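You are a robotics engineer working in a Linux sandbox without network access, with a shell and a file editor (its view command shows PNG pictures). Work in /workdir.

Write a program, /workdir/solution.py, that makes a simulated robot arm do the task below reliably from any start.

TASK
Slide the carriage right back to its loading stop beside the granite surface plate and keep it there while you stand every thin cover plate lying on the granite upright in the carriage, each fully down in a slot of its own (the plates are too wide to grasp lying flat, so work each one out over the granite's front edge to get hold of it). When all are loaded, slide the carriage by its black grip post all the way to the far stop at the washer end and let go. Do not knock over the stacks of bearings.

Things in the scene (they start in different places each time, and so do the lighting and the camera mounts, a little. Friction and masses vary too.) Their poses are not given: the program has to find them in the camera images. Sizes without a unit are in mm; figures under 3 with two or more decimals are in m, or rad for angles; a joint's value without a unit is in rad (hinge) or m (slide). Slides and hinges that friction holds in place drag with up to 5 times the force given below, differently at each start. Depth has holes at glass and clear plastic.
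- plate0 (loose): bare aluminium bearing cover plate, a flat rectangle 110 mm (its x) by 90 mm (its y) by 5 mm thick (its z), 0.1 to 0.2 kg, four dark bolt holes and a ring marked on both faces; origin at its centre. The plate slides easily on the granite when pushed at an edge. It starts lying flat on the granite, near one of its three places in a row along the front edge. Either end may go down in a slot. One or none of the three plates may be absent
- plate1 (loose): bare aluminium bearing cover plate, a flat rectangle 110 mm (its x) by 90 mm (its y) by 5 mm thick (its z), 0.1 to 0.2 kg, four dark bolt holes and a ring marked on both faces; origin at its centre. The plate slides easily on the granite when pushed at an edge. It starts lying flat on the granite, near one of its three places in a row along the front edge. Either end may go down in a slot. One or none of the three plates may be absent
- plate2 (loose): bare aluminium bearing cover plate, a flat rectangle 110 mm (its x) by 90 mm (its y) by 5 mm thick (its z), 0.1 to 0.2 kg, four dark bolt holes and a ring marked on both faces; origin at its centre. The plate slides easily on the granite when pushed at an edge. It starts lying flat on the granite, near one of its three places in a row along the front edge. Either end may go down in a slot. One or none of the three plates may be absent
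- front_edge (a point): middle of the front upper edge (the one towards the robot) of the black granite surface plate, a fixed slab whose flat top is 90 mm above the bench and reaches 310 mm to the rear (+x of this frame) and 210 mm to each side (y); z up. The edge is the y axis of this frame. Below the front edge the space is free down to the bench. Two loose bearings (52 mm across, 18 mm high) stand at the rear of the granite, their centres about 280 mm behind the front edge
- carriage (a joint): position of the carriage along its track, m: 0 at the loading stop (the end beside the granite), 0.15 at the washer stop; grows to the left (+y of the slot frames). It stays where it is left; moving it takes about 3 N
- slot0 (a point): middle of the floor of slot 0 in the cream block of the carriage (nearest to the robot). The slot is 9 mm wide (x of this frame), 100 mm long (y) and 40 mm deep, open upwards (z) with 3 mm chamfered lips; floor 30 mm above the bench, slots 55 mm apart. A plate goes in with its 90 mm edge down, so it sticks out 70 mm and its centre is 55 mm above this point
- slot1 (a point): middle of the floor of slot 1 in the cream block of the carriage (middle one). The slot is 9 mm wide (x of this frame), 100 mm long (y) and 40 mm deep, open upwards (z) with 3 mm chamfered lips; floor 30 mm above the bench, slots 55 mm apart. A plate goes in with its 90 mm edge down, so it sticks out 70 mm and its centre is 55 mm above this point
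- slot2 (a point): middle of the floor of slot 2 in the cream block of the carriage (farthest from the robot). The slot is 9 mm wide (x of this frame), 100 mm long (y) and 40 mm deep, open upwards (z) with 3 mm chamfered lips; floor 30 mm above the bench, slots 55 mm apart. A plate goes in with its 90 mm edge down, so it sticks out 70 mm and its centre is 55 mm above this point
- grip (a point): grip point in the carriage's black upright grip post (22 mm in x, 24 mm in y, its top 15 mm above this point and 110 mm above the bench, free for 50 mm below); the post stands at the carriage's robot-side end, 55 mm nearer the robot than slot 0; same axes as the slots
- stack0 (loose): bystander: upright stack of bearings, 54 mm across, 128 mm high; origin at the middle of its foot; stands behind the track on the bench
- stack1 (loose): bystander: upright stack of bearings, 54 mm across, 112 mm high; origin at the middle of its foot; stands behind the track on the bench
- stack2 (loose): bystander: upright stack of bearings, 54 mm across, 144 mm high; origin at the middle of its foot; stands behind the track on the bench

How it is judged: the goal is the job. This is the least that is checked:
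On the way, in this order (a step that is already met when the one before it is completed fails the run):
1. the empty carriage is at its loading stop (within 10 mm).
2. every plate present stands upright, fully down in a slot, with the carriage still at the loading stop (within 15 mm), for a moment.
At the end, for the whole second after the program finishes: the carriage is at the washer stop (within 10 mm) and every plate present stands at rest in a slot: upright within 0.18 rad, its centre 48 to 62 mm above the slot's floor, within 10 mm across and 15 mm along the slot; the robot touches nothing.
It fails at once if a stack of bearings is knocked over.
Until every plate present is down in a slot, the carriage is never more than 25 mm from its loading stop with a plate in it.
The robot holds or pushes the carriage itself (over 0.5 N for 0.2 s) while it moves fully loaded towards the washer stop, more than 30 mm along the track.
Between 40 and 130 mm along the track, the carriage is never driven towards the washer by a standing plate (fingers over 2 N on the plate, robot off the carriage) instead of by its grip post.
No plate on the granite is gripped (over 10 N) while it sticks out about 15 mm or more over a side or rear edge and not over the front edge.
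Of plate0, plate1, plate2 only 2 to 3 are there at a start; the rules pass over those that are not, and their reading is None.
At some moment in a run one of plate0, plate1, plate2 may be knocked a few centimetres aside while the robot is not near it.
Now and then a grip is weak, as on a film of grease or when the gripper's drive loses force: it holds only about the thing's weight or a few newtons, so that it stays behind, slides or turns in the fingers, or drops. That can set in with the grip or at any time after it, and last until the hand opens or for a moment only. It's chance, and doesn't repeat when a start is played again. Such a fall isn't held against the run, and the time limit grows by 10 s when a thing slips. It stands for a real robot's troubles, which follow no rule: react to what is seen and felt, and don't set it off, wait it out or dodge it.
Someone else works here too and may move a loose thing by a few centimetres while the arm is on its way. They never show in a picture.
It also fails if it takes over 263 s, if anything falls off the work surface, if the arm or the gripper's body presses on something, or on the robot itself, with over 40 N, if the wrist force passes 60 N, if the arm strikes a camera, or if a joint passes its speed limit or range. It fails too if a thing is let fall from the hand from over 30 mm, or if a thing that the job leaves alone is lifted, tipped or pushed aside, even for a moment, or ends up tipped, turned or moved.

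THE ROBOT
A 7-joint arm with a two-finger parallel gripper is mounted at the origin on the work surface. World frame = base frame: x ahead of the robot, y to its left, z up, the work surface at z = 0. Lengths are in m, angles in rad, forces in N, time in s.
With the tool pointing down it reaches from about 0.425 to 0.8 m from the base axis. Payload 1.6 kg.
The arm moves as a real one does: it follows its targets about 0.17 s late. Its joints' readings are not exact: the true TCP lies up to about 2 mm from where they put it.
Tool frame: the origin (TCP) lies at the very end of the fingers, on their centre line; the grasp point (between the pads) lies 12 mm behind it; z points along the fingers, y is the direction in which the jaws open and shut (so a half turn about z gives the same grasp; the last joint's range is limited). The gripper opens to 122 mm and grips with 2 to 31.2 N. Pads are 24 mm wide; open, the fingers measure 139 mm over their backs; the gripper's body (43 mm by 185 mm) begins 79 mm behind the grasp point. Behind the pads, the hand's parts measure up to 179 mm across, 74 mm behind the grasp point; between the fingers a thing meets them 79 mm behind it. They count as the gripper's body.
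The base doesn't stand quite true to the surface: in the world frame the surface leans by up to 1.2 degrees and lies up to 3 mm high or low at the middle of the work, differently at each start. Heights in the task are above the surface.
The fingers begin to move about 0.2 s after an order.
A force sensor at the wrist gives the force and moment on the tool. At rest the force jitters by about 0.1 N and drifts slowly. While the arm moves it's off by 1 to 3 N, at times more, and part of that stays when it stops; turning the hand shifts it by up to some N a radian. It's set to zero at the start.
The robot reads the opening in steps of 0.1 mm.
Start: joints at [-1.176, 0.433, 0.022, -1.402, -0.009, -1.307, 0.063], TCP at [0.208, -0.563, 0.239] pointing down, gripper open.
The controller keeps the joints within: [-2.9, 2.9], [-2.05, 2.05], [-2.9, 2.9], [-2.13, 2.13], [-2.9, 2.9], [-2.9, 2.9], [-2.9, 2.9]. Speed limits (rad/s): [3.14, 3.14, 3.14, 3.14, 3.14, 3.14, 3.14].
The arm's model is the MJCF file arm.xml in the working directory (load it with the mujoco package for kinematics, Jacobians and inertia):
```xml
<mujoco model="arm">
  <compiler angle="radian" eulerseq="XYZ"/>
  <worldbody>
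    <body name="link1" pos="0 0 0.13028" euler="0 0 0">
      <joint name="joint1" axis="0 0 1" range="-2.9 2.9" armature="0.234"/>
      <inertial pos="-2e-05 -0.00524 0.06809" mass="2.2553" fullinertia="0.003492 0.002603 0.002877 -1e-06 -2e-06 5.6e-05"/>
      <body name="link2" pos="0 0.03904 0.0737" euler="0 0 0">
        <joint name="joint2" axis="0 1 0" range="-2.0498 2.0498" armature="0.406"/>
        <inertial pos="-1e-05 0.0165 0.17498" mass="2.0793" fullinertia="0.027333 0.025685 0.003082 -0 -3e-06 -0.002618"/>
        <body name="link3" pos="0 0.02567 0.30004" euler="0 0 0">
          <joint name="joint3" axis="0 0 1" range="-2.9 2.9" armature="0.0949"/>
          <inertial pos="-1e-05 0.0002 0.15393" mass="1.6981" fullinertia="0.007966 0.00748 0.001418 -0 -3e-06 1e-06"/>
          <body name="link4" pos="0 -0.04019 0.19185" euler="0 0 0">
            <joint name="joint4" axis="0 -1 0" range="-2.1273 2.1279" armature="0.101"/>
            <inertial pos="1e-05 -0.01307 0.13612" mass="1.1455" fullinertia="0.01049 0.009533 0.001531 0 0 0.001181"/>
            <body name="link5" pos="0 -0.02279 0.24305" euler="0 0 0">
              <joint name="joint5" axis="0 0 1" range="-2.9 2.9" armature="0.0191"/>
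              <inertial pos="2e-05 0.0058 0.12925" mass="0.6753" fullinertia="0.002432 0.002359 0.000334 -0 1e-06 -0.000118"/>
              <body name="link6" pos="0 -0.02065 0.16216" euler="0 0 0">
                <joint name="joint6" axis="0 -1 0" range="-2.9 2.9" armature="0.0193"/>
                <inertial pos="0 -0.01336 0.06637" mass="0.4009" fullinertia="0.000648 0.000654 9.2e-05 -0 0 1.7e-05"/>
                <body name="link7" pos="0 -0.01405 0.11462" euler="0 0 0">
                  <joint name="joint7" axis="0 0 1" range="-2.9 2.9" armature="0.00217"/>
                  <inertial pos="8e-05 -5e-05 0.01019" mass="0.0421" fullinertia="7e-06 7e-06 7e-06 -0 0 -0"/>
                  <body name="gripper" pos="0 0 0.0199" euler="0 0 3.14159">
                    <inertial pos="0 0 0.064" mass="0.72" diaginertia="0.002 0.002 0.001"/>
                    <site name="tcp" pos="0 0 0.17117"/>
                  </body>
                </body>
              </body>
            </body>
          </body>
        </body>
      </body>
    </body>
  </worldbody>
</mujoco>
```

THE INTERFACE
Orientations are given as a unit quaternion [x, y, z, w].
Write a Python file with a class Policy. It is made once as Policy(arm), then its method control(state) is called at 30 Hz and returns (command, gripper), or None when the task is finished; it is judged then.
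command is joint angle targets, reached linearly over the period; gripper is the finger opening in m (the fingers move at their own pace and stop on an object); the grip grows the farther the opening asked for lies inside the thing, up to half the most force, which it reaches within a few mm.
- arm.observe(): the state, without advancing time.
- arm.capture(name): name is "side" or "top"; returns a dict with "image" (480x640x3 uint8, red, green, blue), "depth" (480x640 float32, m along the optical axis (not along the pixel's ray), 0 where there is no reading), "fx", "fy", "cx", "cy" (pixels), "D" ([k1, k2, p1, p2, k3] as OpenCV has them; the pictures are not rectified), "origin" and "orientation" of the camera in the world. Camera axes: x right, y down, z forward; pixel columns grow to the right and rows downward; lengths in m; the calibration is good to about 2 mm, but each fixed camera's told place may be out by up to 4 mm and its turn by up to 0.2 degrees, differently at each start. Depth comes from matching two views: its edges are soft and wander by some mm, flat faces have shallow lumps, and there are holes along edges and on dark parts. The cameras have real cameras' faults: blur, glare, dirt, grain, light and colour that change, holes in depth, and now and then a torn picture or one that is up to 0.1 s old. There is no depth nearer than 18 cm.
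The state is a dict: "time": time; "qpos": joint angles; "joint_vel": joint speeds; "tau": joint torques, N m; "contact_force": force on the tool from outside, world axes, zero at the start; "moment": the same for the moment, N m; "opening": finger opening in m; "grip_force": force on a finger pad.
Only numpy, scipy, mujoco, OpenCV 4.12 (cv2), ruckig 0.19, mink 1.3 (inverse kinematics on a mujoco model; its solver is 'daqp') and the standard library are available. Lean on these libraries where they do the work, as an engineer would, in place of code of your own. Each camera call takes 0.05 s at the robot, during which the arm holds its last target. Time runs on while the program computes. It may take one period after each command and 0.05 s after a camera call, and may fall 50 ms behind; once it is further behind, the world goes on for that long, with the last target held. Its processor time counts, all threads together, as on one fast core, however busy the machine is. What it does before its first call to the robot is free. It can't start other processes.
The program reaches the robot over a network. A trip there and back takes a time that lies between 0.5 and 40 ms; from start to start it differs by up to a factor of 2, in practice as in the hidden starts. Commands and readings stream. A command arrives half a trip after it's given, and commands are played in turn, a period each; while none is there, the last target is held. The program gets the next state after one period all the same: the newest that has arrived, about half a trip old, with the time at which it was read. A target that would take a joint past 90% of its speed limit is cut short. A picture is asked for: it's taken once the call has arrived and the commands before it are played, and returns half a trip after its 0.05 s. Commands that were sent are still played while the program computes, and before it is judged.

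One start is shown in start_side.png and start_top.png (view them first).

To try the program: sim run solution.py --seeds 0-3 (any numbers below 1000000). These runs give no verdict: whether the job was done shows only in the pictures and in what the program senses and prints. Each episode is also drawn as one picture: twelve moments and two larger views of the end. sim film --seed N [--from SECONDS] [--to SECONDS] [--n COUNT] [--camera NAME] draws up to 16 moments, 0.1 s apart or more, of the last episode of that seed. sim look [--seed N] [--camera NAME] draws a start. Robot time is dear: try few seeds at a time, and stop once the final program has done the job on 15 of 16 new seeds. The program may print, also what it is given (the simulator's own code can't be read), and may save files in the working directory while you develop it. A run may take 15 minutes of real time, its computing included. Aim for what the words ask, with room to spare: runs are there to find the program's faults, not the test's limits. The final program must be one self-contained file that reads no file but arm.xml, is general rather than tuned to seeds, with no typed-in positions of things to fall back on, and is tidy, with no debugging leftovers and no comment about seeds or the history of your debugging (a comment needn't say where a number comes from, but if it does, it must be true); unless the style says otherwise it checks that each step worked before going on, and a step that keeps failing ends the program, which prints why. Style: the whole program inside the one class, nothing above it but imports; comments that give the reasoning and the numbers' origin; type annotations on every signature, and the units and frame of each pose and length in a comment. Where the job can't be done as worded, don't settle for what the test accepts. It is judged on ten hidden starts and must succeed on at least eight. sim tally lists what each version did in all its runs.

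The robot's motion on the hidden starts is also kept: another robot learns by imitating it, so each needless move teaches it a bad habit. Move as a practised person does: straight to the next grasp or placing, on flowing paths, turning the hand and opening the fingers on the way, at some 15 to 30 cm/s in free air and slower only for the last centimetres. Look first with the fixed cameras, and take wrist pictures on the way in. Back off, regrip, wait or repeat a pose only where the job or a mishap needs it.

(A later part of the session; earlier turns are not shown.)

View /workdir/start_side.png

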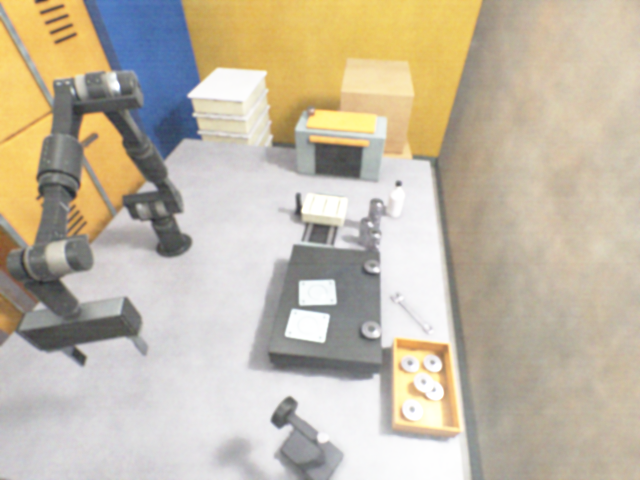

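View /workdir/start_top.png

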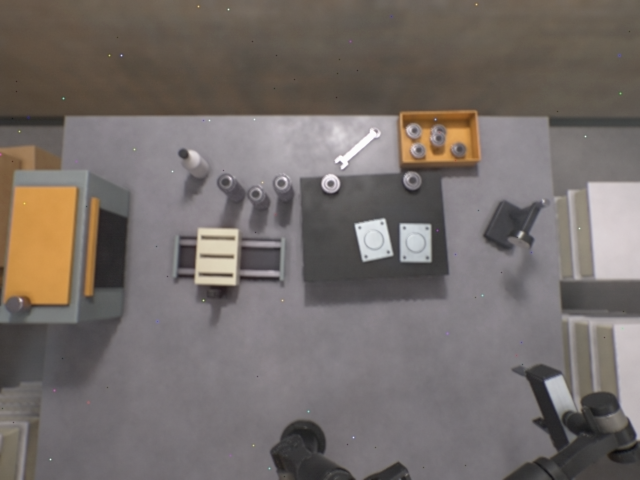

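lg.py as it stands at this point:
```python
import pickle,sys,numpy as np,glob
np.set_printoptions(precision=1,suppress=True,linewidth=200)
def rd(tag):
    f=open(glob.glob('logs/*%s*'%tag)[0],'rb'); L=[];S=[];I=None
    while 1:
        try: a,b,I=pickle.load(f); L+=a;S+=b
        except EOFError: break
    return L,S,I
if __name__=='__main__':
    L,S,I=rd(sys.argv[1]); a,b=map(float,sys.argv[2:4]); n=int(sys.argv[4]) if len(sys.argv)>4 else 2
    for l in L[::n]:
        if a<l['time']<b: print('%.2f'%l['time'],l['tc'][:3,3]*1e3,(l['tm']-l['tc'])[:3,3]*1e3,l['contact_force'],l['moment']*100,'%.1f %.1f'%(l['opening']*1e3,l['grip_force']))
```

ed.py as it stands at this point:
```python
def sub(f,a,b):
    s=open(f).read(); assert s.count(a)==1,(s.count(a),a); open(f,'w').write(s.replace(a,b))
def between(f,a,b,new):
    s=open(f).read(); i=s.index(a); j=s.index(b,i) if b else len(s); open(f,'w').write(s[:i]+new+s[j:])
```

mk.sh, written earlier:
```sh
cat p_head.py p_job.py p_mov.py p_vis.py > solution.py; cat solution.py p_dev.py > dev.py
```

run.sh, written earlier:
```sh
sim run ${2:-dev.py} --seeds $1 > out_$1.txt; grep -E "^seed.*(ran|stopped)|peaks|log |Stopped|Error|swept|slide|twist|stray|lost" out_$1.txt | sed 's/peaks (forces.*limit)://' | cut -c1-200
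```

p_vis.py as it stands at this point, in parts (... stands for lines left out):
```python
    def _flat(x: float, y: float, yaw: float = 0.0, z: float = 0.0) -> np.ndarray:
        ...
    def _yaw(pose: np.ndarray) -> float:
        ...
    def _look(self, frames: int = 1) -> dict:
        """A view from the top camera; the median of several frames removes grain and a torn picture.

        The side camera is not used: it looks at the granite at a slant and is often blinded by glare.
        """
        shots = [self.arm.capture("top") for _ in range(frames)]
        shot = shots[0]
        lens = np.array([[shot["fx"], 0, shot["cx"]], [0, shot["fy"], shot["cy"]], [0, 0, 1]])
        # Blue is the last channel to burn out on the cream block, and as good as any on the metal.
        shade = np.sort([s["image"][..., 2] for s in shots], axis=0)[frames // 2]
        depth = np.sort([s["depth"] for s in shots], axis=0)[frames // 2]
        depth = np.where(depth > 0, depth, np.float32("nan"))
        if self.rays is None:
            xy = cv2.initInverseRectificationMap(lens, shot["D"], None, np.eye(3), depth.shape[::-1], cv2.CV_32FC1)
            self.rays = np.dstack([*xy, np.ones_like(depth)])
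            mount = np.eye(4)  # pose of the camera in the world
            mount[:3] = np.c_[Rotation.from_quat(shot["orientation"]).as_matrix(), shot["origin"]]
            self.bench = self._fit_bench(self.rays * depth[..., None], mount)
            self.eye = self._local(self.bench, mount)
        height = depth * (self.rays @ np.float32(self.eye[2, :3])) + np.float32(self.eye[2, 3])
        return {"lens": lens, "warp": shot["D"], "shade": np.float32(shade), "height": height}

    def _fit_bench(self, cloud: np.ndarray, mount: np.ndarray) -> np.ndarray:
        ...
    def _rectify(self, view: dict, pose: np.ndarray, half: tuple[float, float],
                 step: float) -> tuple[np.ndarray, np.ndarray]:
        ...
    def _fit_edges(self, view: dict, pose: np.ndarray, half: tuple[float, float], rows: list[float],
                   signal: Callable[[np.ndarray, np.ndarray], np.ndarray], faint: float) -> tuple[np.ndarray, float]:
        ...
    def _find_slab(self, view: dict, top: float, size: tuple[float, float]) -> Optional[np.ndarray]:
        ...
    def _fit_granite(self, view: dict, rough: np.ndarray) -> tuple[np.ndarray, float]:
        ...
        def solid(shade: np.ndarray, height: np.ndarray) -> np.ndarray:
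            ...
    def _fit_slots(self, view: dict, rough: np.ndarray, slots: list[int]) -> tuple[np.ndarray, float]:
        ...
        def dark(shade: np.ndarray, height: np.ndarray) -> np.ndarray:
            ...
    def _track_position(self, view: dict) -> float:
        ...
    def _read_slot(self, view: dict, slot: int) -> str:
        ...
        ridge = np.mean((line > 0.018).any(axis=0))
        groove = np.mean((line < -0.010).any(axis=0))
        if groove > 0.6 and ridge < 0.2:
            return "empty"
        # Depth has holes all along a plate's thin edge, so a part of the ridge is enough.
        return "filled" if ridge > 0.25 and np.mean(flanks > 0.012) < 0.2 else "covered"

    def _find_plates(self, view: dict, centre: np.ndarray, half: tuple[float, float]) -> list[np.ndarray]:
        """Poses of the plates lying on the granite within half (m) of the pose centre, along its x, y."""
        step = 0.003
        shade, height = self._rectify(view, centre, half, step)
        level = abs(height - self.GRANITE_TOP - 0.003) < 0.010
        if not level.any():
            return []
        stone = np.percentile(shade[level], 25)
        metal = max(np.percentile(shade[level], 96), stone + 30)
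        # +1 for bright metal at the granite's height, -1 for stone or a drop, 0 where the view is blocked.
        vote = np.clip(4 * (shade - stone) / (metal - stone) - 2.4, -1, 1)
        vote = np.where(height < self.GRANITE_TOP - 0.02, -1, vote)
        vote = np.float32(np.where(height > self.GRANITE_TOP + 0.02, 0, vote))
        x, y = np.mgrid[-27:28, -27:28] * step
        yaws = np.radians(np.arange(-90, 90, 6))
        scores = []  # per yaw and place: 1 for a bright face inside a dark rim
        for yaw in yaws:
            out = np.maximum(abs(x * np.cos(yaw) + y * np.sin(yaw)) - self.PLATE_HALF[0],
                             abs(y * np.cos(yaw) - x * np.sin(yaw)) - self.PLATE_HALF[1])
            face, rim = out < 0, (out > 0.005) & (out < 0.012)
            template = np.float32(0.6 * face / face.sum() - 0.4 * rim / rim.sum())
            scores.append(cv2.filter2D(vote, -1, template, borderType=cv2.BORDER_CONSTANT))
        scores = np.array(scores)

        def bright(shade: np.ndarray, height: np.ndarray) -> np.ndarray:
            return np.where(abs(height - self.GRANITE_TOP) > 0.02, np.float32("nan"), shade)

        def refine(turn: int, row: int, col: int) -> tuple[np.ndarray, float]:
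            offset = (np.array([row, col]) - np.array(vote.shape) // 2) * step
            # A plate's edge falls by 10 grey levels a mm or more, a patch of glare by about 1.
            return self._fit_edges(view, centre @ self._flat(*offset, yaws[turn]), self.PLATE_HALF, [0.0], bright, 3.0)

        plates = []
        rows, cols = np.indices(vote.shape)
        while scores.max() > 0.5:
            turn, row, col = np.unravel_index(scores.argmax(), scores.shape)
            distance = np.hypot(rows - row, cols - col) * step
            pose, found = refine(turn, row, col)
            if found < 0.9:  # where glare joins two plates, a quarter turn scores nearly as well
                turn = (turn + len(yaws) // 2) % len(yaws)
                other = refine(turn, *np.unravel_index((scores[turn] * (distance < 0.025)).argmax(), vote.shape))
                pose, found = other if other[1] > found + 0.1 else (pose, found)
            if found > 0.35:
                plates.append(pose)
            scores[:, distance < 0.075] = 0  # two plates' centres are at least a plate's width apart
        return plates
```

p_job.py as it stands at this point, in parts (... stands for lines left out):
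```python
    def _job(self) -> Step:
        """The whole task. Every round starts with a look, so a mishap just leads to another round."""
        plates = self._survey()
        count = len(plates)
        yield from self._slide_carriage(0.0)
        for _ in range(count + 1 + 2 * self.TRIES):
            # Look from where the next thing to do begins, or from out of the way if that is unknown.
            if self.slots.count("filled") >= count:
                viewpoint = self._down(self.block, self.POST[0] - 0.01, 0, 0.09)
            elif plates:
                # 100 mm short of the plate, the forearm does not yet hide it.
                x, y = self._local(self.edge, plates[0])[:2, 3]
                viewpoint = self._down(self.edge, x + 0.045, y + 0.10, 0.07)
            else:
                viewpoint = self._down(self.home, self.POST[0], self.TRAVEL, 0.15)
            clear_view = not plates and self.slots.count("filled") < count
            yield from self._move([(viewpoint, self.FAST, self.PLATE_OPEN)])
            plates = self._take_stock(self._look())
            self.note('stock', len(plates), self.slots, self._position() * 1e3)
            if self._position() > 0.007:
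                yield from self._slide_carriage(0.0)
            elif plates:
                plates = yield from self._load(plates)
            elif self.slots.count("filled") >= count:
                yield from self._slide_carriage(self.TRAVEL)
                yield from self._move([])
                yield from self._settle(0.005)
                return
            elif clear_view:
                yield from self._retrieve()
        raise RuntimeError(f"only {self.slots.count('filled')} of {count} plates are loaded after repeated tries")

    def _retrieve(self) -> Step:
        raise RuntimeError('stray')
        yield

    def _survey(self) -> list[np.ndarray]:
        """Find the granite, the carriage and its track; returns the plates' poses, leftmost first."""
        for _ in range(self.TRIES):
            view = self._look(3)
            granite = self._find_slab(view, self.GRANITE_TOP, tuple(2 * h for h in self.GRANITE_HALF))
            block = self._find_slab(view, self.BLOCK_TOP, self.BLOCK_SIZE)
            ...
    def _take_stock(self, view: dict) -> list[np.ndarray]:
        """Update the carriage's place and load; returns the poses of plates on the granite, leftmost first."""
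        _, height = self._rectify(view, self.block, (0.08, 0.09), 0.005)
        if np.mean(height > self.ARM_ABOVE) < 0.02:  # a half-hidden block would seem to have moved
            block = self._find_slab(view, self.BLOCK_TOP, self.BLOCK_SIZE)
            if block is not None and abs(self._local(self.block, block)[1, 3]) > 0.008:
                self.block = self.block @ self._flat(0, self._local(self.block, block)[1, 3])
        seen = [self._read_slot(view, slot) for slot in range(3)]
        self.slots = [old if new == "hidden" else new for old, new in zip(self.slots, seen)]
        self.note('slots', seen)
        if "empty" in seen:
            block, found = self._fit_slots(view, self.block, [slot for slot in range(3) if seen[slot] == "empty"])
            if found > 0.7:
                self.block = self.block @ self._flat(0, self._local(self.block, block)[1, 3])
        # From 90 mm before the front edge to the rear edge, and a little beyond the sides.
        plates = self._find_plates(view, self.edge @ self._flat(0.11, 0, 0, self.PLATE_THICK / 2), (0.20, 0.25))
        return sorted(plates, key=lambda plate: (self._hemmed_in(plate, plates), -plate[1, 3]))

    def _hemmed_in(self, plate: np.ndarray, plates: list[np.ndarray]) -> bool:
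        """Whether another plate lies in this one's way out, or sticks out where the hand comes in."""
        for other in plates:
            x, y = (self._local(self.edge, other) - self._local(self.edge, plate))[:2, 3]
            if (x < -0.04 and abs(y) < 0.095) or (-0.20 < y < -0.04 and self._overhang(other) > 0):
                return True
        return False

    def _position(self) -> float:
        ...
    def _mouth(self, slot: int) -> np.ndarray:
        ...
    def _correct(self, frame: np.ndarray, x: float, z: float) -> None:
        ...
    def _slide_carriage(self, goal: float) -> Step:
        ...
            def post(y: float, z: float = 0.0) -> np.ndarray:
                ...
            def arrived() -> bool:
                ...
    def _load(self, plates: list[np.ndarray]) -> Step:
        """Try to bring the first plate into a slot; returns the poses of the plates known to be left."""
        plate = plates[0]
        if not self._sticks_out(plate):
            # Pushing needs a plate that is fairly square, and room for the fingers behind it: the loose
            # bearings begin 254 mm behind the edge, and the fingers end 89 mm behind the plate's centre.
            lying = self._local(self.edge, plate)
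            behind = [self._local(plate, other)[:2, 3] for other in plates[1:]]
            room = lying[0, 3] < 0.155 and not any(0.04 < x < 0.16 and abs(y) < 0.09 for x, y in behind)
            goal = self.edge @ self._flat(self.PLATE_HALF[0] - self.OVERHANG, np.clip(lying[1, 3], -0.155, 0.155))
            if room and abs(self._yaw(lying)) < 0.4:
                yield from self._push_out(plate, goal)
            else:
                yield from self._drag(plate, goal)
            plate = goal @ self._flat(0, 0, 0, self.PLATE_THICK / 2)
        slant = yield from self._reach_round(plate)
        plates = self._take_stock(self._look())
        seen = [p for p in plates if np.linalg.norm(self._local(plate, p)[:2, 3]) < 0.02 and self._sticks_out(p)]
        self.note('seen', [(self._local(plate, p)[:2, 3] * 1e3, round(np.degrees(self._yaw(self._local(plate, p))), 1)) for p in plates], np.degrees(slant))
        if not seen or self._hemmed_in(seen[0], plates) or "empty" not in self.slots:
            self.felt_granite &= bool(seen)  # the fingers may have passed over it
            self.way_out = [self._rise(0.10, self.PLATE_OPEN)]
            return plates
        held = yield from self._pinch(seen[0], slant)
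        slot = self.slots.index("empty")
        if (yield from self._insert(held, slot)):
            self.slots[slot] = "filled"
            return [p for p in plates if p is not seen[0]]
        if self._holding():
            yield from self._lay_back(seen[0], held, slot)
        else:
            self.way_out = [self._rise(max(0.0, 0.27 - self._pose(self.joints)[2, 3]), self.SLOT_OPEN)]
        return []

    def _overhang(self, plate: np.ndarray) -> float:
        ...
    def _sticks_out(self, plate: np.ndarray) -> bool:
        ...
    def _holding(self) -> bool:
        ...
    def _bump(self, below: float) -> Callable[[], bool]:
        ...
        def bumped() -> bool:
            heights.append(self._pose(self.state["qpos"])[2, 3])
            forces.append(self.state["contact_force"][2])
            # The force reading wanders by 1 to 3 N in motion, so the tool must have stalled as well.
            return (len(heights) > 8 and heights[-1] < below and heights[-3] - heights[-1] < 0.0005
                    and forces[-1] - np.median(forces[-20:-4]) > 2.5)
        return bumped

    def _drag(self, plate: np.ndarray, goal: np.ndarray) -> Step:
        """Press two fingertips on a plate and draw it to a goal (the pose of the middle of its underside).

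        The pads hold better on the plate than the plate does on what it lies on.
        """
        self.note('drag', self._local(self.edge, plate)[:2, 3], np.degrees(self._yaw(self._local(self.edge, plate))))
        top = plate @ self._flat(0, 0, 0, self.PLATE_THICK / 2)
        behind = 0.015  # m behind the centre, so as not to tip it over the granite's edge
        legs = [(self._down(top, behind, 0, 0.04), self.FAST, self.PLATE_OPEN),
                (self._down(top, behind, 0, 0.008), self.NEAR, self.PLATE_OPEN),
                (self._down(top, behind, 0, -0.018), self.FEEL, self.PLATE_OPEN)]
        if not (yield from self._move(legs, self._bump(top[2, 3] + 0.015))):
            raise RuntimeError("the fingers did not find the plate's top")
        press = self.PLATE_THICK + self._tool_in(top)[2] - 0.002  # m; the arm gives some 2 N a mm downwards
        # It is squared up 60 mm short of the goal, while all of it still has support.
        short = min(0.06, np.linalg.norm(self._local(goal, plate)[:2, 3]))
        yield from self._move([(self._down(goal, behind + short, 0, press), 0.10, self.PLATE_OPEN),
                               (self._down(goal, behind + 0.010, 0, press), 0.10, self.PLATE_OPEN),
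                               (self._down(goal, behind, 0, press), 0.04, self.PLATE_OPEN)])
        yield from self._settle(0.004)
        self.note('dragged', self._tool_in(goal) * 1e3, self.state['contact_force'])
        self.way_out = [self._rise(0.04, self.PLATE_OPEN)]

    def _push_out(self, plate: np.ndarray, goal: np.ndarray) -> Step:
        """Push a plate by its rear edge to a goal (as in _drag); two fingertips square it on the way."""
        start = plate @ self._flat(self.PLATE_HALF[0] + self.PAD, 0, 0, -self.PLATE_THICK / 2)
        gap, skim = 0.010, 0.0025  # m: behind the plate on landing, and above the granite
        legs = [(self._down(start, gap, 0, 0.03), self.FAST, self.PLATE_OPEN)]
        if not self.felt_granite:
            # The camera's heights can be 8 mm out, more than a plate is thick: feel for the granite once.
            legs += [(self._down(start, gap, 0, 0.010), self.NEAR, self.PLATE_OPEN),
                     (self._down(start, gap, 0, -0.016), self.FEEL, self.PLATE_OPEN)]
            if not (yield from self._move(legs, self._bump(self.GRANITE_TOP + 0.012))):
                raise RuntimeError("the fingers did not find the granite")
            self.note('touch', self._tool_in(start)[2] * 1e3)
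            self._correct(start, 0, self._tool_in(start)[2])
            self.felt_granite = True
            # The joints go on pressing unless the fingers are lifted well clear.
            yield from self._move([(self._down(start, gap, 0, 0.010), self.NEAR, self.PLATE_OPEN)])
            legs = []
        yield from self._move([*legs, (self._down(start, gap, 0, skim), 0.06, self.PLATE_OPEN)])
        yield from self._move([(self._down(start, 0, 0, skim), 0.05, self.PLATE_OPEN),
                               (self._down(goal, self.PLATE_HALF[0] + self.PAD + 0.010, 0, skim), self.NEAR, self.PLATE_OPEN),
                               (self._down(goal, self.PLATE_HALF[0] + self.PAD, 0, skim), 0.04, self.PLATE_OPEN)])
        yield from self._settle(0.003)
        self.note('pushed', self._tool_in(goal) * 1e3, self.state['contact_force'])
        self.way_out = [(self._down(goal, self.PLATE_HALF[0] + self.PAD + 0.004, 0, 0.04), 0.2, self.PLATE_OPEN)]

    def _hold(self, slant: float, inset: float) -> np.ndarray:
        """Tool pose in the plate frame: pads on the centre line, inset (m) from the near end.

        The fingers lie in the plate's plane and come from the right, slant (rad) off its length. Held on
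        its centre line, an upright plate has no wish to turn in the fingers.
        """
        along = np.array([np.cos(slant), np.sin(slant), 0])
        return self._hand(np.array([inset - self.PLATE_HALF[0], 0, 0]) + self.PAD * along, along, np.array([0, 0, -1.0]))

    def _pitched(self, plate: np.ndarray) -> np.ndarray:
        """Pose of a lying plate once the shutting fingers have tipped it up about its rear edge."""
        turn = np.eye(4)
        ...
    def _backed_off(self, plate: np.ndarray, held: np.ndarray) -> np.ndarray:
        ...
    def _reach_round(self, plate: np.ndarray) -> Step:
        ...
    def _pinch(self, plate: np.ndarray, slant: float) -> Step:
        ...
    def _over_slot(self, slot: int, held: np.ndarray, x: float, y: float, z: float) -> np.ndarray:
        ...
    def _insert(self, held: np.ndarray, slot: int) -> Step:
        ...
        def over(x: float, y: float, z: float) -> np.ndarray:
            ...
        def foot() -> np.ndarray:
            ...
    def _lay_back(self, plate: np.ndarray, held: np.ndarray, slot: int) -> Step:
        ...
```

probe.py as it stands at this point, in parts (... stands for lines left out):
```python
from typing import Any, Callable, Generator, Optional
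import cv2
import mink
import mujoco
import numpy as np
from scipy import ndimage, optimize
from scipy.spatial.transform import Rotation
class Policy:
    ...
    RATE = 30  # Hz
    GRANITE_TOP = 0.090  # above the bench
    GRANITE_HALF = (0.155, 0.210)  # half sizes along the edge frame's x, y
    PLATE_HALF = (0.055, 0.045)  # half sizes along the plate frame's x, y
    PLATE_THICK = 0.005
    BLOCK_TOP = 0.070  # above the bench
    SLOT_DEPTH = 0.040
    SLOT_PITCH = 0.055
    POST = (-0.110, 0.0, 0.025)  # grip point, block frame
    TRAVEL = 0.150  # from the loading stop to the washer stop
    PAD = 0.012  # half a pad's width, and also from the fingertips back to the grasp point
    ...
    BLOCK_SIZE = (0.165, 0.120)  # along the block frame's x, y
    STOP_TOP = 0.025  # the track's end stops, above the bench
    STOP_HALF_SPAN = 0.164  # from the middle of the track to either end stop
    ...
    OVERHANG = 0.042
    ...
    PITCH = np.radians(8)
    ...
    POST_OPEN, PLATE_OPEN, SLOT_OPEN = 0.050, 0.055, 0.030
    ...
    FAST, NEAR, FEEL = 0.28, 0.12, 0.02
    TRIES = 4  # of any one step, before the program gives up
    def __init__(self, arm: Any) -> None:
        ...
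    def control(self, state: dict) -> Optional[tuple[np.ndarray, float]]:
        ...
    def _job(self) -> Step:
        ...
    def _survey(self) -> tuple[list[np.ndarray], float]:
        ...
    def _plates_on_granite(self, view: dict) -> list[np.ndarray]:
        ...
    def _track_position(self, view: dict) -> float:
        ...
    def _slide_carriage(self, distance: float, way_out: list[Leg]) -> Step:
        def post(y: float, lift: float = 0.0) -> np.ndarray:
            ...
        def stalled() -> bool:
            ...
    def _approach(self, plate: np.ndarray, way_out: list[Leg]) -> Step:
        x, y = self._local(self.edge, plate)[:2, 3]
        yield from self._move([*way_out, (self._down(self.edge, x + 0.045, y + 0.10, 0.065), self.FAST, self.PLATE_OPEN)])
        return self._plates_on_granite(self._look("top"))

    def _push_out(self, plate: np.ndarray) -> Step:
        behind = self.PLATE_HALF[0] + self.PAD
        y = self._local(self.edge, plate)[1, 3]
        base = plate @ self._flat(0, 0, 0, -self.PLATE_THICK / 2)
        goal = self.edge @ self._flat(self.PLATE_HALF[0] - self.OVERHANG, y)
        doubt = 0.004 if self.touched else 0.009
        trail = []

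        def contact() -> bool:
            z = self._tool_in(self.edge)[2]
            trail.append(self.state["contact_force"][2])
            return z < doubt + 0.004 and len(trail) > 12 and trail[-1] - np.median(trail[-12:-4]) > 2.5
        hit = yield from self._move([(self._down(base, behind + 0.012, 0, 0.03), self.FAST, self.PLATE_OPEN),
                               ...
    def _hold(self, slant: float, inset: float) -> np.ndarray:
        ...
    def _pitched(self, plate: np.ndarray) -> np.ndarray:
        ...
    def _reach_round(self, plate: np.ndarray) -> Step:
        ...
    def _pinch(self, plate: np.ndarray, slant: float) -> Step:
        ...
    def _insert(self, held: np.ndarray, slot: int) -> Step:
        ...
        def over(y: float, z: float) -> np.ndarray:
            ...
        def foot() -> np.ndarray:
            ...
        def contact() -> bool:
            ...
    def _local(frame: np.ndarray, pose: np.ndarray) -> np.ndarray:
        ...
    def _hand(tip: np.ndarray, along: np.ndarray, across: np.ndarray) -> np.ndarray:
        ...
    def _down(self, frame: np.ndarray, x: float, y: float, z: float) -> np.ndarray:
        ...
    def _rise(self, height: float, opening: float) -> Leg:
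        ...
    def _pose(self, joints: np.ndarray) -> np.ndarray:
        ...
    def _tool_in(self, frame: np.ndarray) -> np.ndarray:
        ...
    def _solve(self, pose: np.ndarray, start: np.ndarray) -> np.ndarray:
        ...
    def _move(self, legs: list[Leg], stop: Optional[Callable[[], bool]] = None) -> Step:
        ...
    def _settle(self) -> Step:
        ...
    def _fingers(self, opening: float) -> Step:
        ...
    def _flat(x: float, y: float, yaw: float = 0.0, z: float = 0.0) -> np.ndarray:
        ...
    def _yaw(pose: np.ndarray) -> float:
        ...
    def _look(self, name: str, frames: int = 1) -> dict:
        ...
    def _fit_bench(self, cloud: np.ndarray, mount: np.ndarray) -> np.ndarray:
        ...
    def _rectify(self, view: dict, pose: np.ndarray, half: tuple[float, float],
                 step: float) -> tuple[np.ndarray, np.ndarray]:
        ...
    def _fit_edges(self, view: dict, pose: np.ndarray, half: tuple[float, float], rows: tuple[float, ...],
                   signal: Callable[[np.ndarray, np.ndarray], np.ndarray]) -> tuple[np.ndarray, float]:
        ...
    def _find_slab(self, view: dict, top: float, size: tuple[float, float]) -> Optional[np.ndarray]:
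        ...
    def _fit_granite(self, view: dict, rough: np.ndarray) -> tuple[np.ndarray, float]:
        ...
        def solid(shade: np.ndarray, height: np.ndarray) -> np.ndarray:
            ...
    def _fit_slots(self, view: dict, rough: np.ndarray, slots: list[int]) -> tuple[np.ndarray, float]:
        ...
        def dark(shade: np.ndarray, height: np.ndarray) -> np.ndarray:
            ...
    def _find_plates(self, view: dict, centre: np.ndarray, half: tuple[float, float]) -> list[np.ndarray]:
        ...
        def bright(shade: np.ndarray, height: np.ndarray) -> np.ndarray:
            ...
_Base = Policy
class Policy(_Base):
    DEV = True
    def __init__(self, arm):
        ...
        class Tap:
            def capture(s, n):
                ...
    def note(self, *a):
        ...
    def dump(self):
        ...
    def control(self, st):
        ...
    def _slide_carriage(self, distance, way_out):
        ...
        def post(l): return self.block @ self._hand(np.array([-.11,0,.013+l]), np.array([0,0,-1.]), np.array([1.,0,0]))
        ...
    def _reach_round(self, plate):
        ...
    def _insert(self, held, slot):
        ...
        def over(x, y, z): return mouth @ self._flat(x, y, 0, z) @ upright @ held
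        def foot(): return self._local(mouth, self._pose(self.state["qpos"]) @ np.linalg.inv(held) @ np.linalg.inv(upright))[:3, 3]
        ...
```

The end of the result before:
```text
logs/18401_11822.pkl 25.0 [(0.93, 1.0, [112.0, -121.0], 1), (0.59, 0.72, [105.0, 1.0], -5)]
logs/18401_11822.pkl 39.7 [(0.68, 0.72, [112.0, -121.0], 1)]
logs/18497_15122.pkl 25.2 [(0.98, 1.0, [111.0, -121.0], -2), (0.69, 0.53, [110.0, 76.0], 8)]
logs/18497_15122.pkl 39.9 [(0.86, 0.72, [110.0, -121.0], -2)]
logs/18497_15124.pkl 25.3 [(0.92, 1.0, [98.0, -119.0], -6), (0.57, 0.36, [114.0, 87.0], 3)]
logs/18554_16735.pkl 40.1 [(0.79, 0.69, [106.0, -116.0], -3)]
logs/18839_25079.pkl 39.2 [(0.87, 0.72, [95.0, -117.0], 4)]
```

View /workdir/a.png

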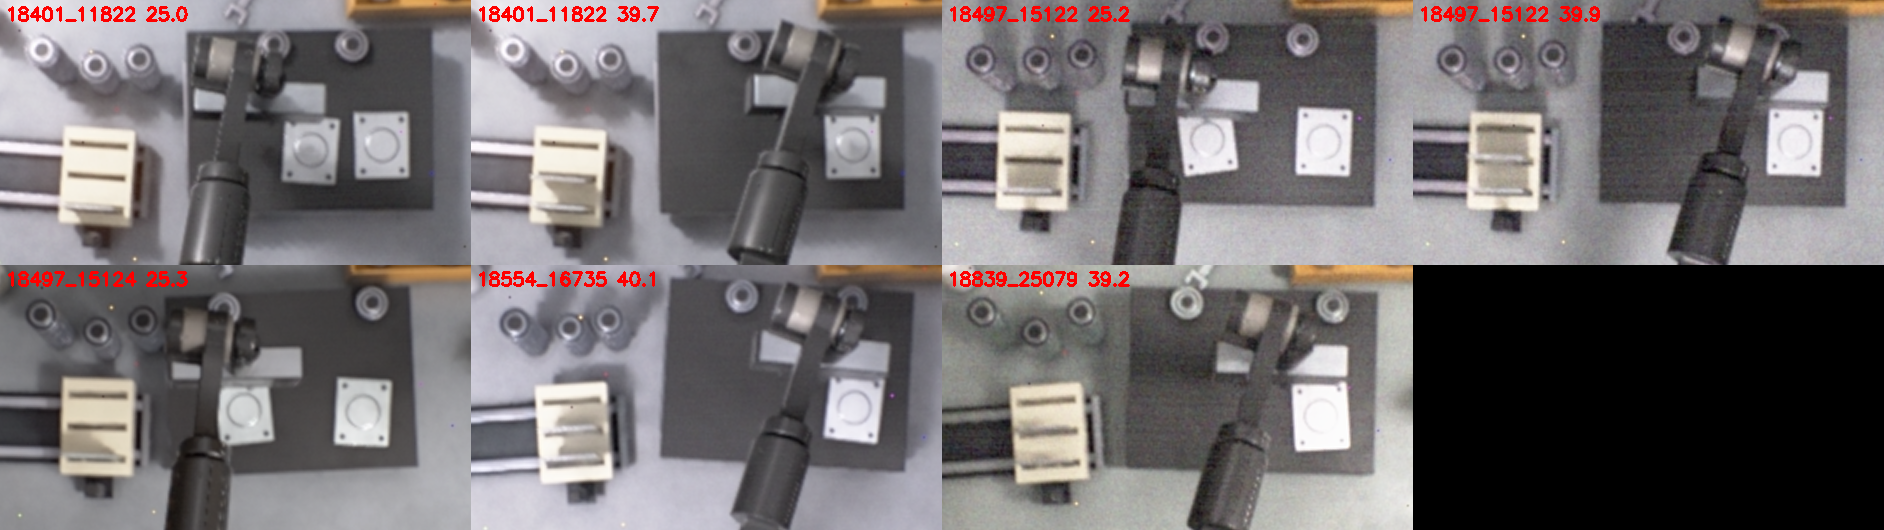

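```bash
cd /workdir; cat > an9.py <<'E'
from lg import *
import cv2
n=0;ims=[]
for f in sorted(glob.glob('logs/18[4-9]*')):
    L,S,I=rd(f[5:]); g=lambda c:cv2.GaussianBlur(np.float32(c['image'][...,1]),(5,5),0)
    ref=np.median([g(s[2]) for s in S],0).astype(np.float32)
    for t,_,c in S:
        n+=1; a=g(c); sh=[]
        for r in range(100,340,30):
            s=[cv2.matchTemplate(ref[r-6:r+36,c0-25:c1+25],a[r:r+30,c0:c1],cv2.TM_CCOEFF_NORMED) for c0,c1 in((25,150),(500,615))]
            s=s[0]+s[1]; y,x=np.unravel_index(s.argmax(),s.shape); sh.append((int(x-25),int(y-6)) if s.max()>s[6,25]+.03 else (0,0))
        if any(x!=(0,0) for x in sh): print(f,round(t,1),sh); ims.append(c['image'][...,::-1])
print(n)
ims=(ims+[np.zeros_like(c['image'])]*6)[:6]
cv2.imwrite('a.png',np.vstack([np.hstack(ims[:3]),np.hstack(ims[3:])]))
E
python an9.py
```

View /workdir/a.png

```text
logs/18560_16889.pkl 32.3 [(0, 0), (0, 0), (0, 0), (0, 0), (0, 0), (0, -3), (0, 0), (0, 0)]
logs/18780_22688.pkl 32.2 [(0, 0), (0, 0), (0, 0), (0, 0), (0, 0), (0, -3), (0, 0), (0, 0)]
logs/18780_22688.pkl 48.4 [(0, 0), (0, 0), (0, 0), (0, 0), (0, 0), (0, -3), (0, 0), (0, 0)]
logs/18780_22688.pkl 57.4 [(0, 0), (0, 0), (0, 0), (0, 0), (0, 0), (0, -3), (0, 0), (0, 0)]
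logs/18780_22688.pkl 65.9 [(0, 0), (0, 0), (0, 0), (0, 0), (0, 0), (0, -3), (0, 0), (0, 0)]
logs/18780_22688.pkl 74.1 [(0, 0), (0, 0), (0, 0), (0, 0), (0, 0), (0, -4), (0, 0), (0, 0)]
logs/18780_22688.pkl 86.2 [(0, 0), (0, 0), (0, 0), (0, 0), (0, 0), (0, -3), (0, 0), (0, 0)]
logs/18780_22688.pkl 98.1 [(0, 0), (0, 0), (0, 0), (0, 0), (0, 0), (0, -3), (0, 0), (0, 0)]
logs/18780_22688.pkl 109.8 [(0, 0), (0, 0), (0, 0), (0, 0), (0, 0), (0, -4), (0, 0), (0, 0)]
210
```

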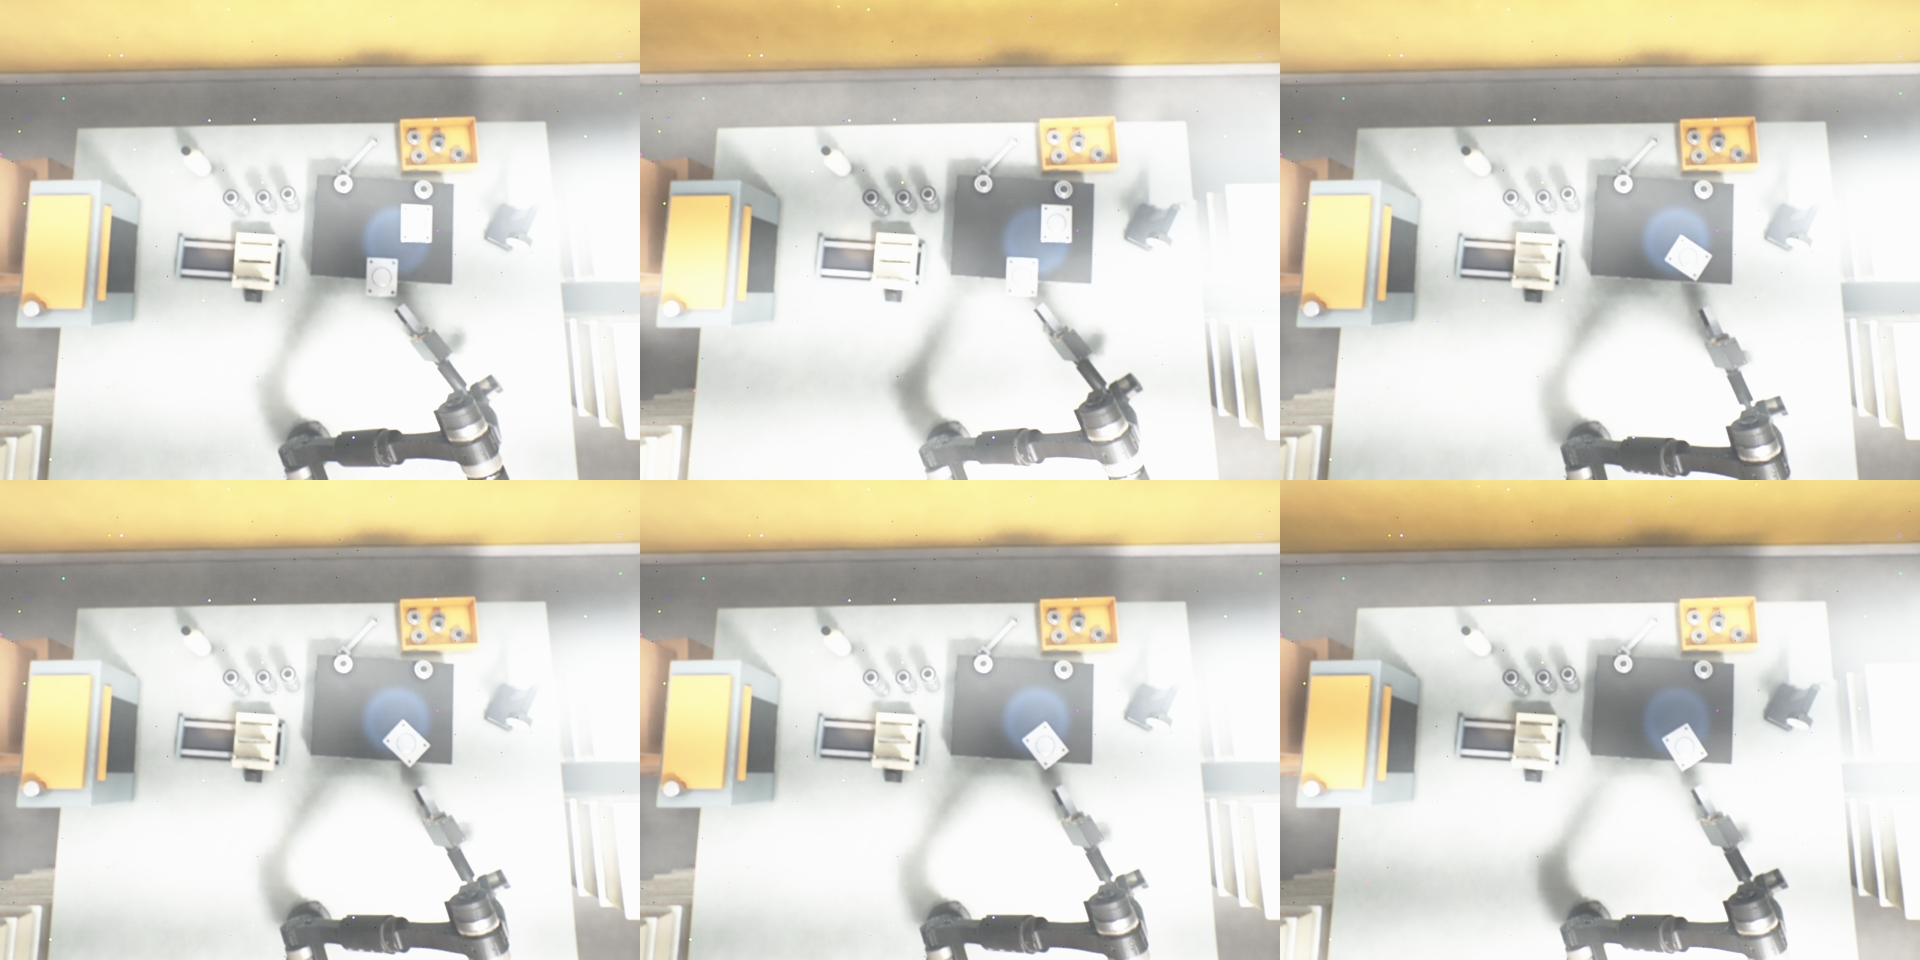

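```bash
cd /workdir; python - <<'E'
from ed import *
between('p_vis.py','        # Blue is the last','        depth = np.sort','''        # The darkest colour is the last to burn out on the cream block, and is free of tinted lens flare.
        shade = np.sort([np.min(cv2.split(s["image"]), axis=0) for s in shots], axis=0)[frames // 2]
''')
between('p_vis.py','    def _find_plates(',None,'''    def _match_plate(self, vote: np.ndarray, step: float) -> tuple[np.ndarray, np.ndarray]:
        """Score a plate's outline on a grid of votes (+1 plate, -1 no plate) with a pitch of step (m).

        Returns the yaws tried (rad) and the scores per yaw, row and column; a perfect match scores 1.
        """
        cells = round(0.08 / step)
        x, y = np.mgrid[-cells:cells + 1, -cells:cells + 1] * step
        yaws = np.radians(np.arange(-90, 90, 6))
        scores = []
        for yaw in yaws:
            outside = np.maximum(abs(x * np.cos(yaw) + y * np.sin(yaw)) - self.PLATE_HALF[0],
                                 abs(y * np.cos(yaw) - x * np.sin(yaw)) - self.PLATE_HALF[1])
            face, rim = outside < 0, (outside > 0.005) & (outside < 0.012)  # 5 mm are left for blur
            template = np.float32(0.6 * face / face.sum() - 0.4 * rim / rim.sum())
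            scores.append(cv2.filter2D(np.float32(vote), -1, template, borderType=cv2.BORDER_CONSTANT))
        return yaws, np.array(scores)

    def _find_plates(self, view: dict) -> list[np.ndarray]:
        """Poses of the plates that lie on the granite, with x pointing more to the rear than to the front."""
        step = 0.003  # m, about a pixel
        # From 90 mm before the front edge to the rear edge, and 40 mm beyond the sides.
        centre = self.edge @ self._flat(0.11, 0, 0, self.PLATE_THICK / 2)
        shade, height = self._rectify(view, centre, (0.20, 0.25), step)
        level = abs(height - centre[2, 3]) < 0.010
        if not level.any():
            return []
        # One plate covers 8 % of the granite and three 23 %, so these are the two shades.
        stone, metal = np.percentile(shade[level], (25, 96))
        vote = np.clip(4 * (shade - stone) / max(metal - stone, 30) - 2.4, -1, 1)
        vote[height < self.GRANITE_TOP - 0.02] = -1  # the bench may be as bright as a plate
        vote[height > self.GRANITE_TOP + 0.02] = 0  # hidden by the arm
        yaws, scores = self._match_plate(vote, step)

        def bright(shade: np.ndarray, height: np.ndarray) -> np.ndarray:
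            return np.where(abs(height - self.GRANITE_TOP) > 0.02, np.float32("nan"), shade)

        def refine(turn: int, row: int, col: int) -> tuple[np.ndarray, float]:
            rough = centre @ self._flat(*(np.array([row, col]) - np.array(vote.shape) // 2) * step, yaws[turn])
            # A plate's edge falls by some 15 grey levels a mm, a patch of glare by less than 1.
            return self._fit_edges(view, rough, self.PLATE_HALF, [0.0], bright, 3.0)

        plates = []
        rows, cols = np.indices(vote.shape)
        while scores.max() > 0.5:
            turn, row, col = np.unravel_index(scores.argmax(), scores.shape)
            distance = np.hypot(rows - row, cols - col) * step
            pose, found = refine(turn, row, col)
            if found < 0.9:  # where glare joins two plates, a quarter turn scores nearly as well
                turn = (turn + len(yaws) // 2) % len(yaws)
                other = refine(turn, *np.unravel_index((scores[turn] * (distance < 0.025)).argmax(), vote.shape))
                pose, found = other if other[1] > found + 0.1 else (pose, found)
            if found > 0.35:  # half the outline of an overhanging plate has no granite beside it
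                plates.append(pose)
            scores[:, distance < 0.075] = 0  # two plates' centres are at least a plate's width apart
        return plates

    def _find_fallen(self, view: dict) -> Optional[np.ndarray]:
        """Pose of a plate that lies flat on the bench in front of the granite or the track, if there is one."""
        step = 0.003  # m
        centre = self.edge @ self._flat(-0.08, 0.10, 0, self.PLATE_THICK / 2 - self.GRANITE_TOP)
        _, height = self._rectify(view, centre, (0.17, 0.45), step)
        # Plate and bench can be of one shade, so this goes by the 5 mm step in depth alone.
        vote = np.nan_to_num(np.clip(2 * height / self.PLATE_THICK - 1, -2, 2))
        vote[height > 0.015] = -1
        yaws, scores = self._match_plate(vote, step)
        turn, row, col = np.unravel_index(scores.argmax(), scores.shape)
        self.note('fallen', scores.max())
        if scores.max() < 0.45:
            return None
        return centre @ self._flat(*(np.array([row, col]) - np.array(vote.shape) // 2) * step, yaws[turn])
''')
between('p_job.py','        # From 90 mm before','\n    def _hemmed_in','''        plates = self._find_plates(view)
        return sorted(plates, key=lambda p: (self._hemmed_in(p, plates), self._askew(p), -p[1, 3]))

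    def _askew(self, plate: np.ndarray) -> bool:
        """Whether a plate is turned too far for a push to square it."""
        return abs(self._yaw(self._local(self.edge, plate))) > 0.45
''')
between('p_job.py','        if not self._sticks_out(plate):','        slant = yield','''        x, y = self._local(self.edge, plate)[:2, 3]
        y = np.clip(y, -0.155, 0.155)  # keeps the plate 10 mm inside the granite's sides
        if self._askew(plate):
            yield from self._move_flat(plate, self.edge @ self._flat(0.09, y))
            return plates
        if not self._sticks_out(plate):
            # The pushing fingers end 89 mm behind the plate's centre, and the loose bearings begin 254 mm
            # behind the edge. Without room there, the plate is first drawn forward.
            others = [self._local(plate, other)[:2, 3] for other in plates[1:]]
            if x > 0.155 or (x > 0.08 and any(0.04 < dx < 0.16 and abs(dy) < 0.09 for dx, dy in others)):
                goal = self.edge @ self._flat(max(x - 0.09, 0.06), y, 0, self.PLATE_THICK / 2)
                yield from self._drag(plate, goal[:2, 3])
                return [goal, *plates[1:]]
            goal = self.edge @ self._flat(self.PLATE_HALF[0] - self.OVERHANG, y)
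            yield from self._push_out(plate, goal)
            plate = goal @ self._flat(0, 0, 0, self.PLATE_THICK / 2)
''')
between('p_job.py','    def _drag','    def _push_out','''    def _drag(self, plate: np.ndarray, goal: np.ndarray) -> Step:
        """Press the shut fingertips on a lying plate and draw its centre roughly to goal (x, y in m)."""
        self.note('drag', self._local(self.edge, plate)[:2, 3] * 1e3, np.degrees(self._yaw(self._local(self.edge, plate))))
        # Led by a point 15 mm ahead of its centre, the plate trails straight.
        top = self._flat(*plate[:2, 3], self._yaw(self.edge), plate[2, 3] + self.PLATE_THICK / 2) @ self._flat(-0.015, 0)
        legs = [(self._down(top, 0, 0, max(0.04, 0.13 - top[2, 3])), self.FAST, 0.0),
                (self._down(top, 0, 0, 0.009), self.NEAR, 0.0), (self._down(top, 0, 0, -0.018), self.FEEL, 0.0)]
        if not (yield from self._move(legs, self._bump(top[2, 3] + 0.015))):
            raise RuntimeError("the fingers did not find the plate's top")
        # A target 1 mm inside the plate keeps up some 10 N, and the pads hold better than stone or bench.
        end = self._flat(*(goal - plate[:2, 3])) @ self._down(top, 0, 0, self._tool_in(top)[2] - 0.001)
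        yield from self._move([(end, 0.10, 0.0)])
        yield from self._settle(0.02)
        self.way_out = [self._rise(max(0.04, 0.13 - top[2, 3]), 0.0)]

    def _move_flat(self, plate: np.ndarray, goal: np.ndarray) -> Step:
        """Put a plate that has fallen back to a goal (as in _push_out), held from above by its long edges.

        The jaws span the plate only with 16 mm to spare on each side, and need free space around it.
        """
        wide = 0.122  # m, fully open
        base = plate @ self._flat(0, 0, 0, -self.PLATE_THICK / 2)
        above = self.GRANITE_TOP + 0.04 - base[2, 3]
        self.note('flat', self._local(self.edge, plate)[:2, 3] * 1e3, np.degrees(self._yaw(self._local(self.edge, plate))))
        legs = [(self._down(base, 0, 0, above), self.FAST, wide), (self._down(base, 0, 0, 0.012), self.NEAR, wide),
                (self._down(base, 0, 0, 0.001), self.FEEL, wide)]
        yield from self._move(legs, self._bump(base[2, 3] + above))
        yield from self._settle(0.002)
        yield from self._fingers(0.08)
        self.note('flat', self.state['opening'] * 1e3, self._tool_in(base) * 1e3, self.state['grip_force'])

        def lost() -> bool:
            return abs(self.state["opening"] - 2 * self.PLATE_HALF[1]) > 0.005

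        clear = self.GRANITE_TOP + 0.02 - base[2, 3]
        if not (yield from self._move([(self._down(base, 0, 0, clear), self.NEAR, 0.08), (self._down(goal, 0, 0, 0.02), 0.2, 0.08),
                                       (self._down(goal, 0, 0, 0.002), 0.05, 0.08)], lost)):
            yield from self._settle(0.002)
        yield from self._fingers(0.105)
        self.way_out = [self._rise(max(0.04, 0.14 - self._pose(self.joints)[2, 3]), 0.105)]

    def _retrieve(self) -> Step:
        """Bring a plate that has fallen on the bench a step nearer to lying on the empty granite again."""
        plate = self._find_fallen(self._look(3))
        if plate is None:
            raise RuntimeError("a plate is neither in a slot nor lying flat on the granite or the open bench")
        x, y = self._local(self.edge, plate)[:2, 3]
        # The gripper's body reaches 93 mm to each side at the granite's height, and pointing down
        # the arm reaches no nearer than 0.425 m: the free spot is before the granite's right half.
        if x > -0.10 or np.hypot(*plate[:2, 3]) < 0.43:
            yield from self._drag(plate, (self.edge @ self._flat(-0.13, min(y, -0.10)))[:2, 3])
        else:
            yield from self._move_flat(plate, self.edge @ self._flat(0.09, 0))

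''')
sub('p_job.py','''    def _retrieve(self) -> Step:
        raise RuntimeError('stray')
        yield

''','')
sub('p_job.py','to a goal (as in _drag); two fingertips square it on the way.','to a goal (the pose of its underside); two fingertips square it.')
sub('p_job.py','self._down(self.edge, x + 0.045, y + 0.10, 0.07)','self._down(self.edge, min(x + 0.07, 0.20), y + 0.10, 0.08)')
sub('p_job.py','''            yield from self._move_flat(plate, self.edge @ self._flat(0.09, y))
            return plates''','''            goal = self.edge @ self._flat(0.09, y)
            yield from self._move_flat(plate, goal)
            return [goal, *plates[1:]]''')
E
cat > p_drop.py <<'E'

    def control(self, st):
        r = super().control(st)
        if r is None: return r
        if not hasattr(self, 't0'):
            self.t0 = None
            self.delay = DELAYS[int(abs(st['qpos'][0]) * 1e6) % len(DELAYS)]
        if self.t0 is None and 0.003 < st['opening'] < 0.007 and st['grip_force'] > 10: self.t0 = st['time']; print('drop after', self.delay)
        if self.t0 is not None and 0 < st['time'] - self.t0 - self.delay < 0.15: return r[0], 0.012
        return r
E
sh mk.sh; sed -i 's/drag|/drag |flat|fallen|drop|/' run.sh; sh run.sh 11-12;  (cat dev.py p_drop.py; echo "DELAYS=[1.0,1.5,1.9,2.3]") > drop.py; sh run.sh 20-23 drop.py
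```

```text
seed 11: ran (68.17 s, 0.17 s of it while the program computed)
   {'wrist_N': 20.76, 'joint_speed': 0.59}; upsets: ['plate2 knocked at 22.5 s']
    log 19164_32344
    6.7 slide 50.02 -1.15 True [ 0.5 12.7  6.4] -0.41
    22.9 swept [-2.7  1.7 -8.8] -3.71 0.0
    42.1 drag [175.9 -97.9] 1.1
    64.9 slide -0.24 149.66 True [ -5.3 -11.4  11.7] 0.97
seed 12: ran (52.62 s, 0.16 s of it while the program computed)
   {'wrist_N': 25.67, 'joint_speed': 0.47}; upsets: ['plate0 knocked at 16.5 s']
    log 19164_32345
    7.3 slide 91.99 -0.88 True [-0.6 15.8  7.6] 0.1
    26.4 drag [ 197.3 -102.4] 0.12
    49.2 slide 0.2 150.17 True [ -6.8 -15.1  14.4] -0.12
seed 20: stopped at 19.54 s: joint 7 passed its speed limit (19.54 s, 0.17 s of it while the program computed)
   {'wrist_N': 16.37, 'joint_speed': 1.12}
    log 19230_1702
    6.5 slide 54.0 -1.94 True [-3.3  8.  10.5] -0.2
    drop after 1.0
seed 21: stopped at 58.17 s: the arm or the gripper's body pressed on something with over 40 N (gripper body/arm wrist3 on plate1_c0) (58.17 s, 0.22 s of it while the program computed)
   {'wrist_N': 41.36, 'joint_speed': 0.46}; upsets: ['plate0 knocked at 39.1 s']
    log 19230_1706
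    7.0 slide 65.01 -0.87 True [-3.7 15.5 10.2] 0.16
    drop after 1.5
    51.9 swept [-2.9 -1.6 -5.4] -3.95 0.0
    55.7 fallen 1.02
    55.7 drag [ 25. 508.] 0.0
seed 22: ran (93.0 s, 0.34 s of it while the program computed)
   {'wrist_N': 28.26, 'joint_speed': 0.55}
    log 19230_1703
    6.9 slide 78.99 -0.91 True [-3.9 17.   9.4] -0.08
    drop after 1.5
    37.6 fallen 0.87
    37.6 drag [-56. 283.] -6.0
    48.7 fallen 0.87
    48.7 flat [-125.  -98.] -6.0
    54.0 flat 89.85 [0.1 0.3 1. ] 15.51
    58.2 fallen 0.94
    58.2 flat [-131.  -92.] -0.0
    63.4 flat 91.19 [ 0.3 -0.   1. ] 15.21
    89.6 slide 0.08 150.05 True [ -4.1 -16.8  12.3] -0.1
seed 23: stopped at 42.35 s: the arm or the gripper's body pressed on something with over 40 N (gripper body/arm wrist3 on plate2_c0) (42.35 s, 0.2 s of it while the program computed)
   {'wrist_N': 43.05, 'joint_speed': 0.45}; upsets: ['plate2 knocked at 39.5 s']
    log 19230_1704
    7.3 slide 72.99 -0.2 True [-2.7 17.3  8.4] 0.18
    drop after 1.9
    39.6 fallen 0.95
    39.6 drag [ -2. 265.] -0.0
```

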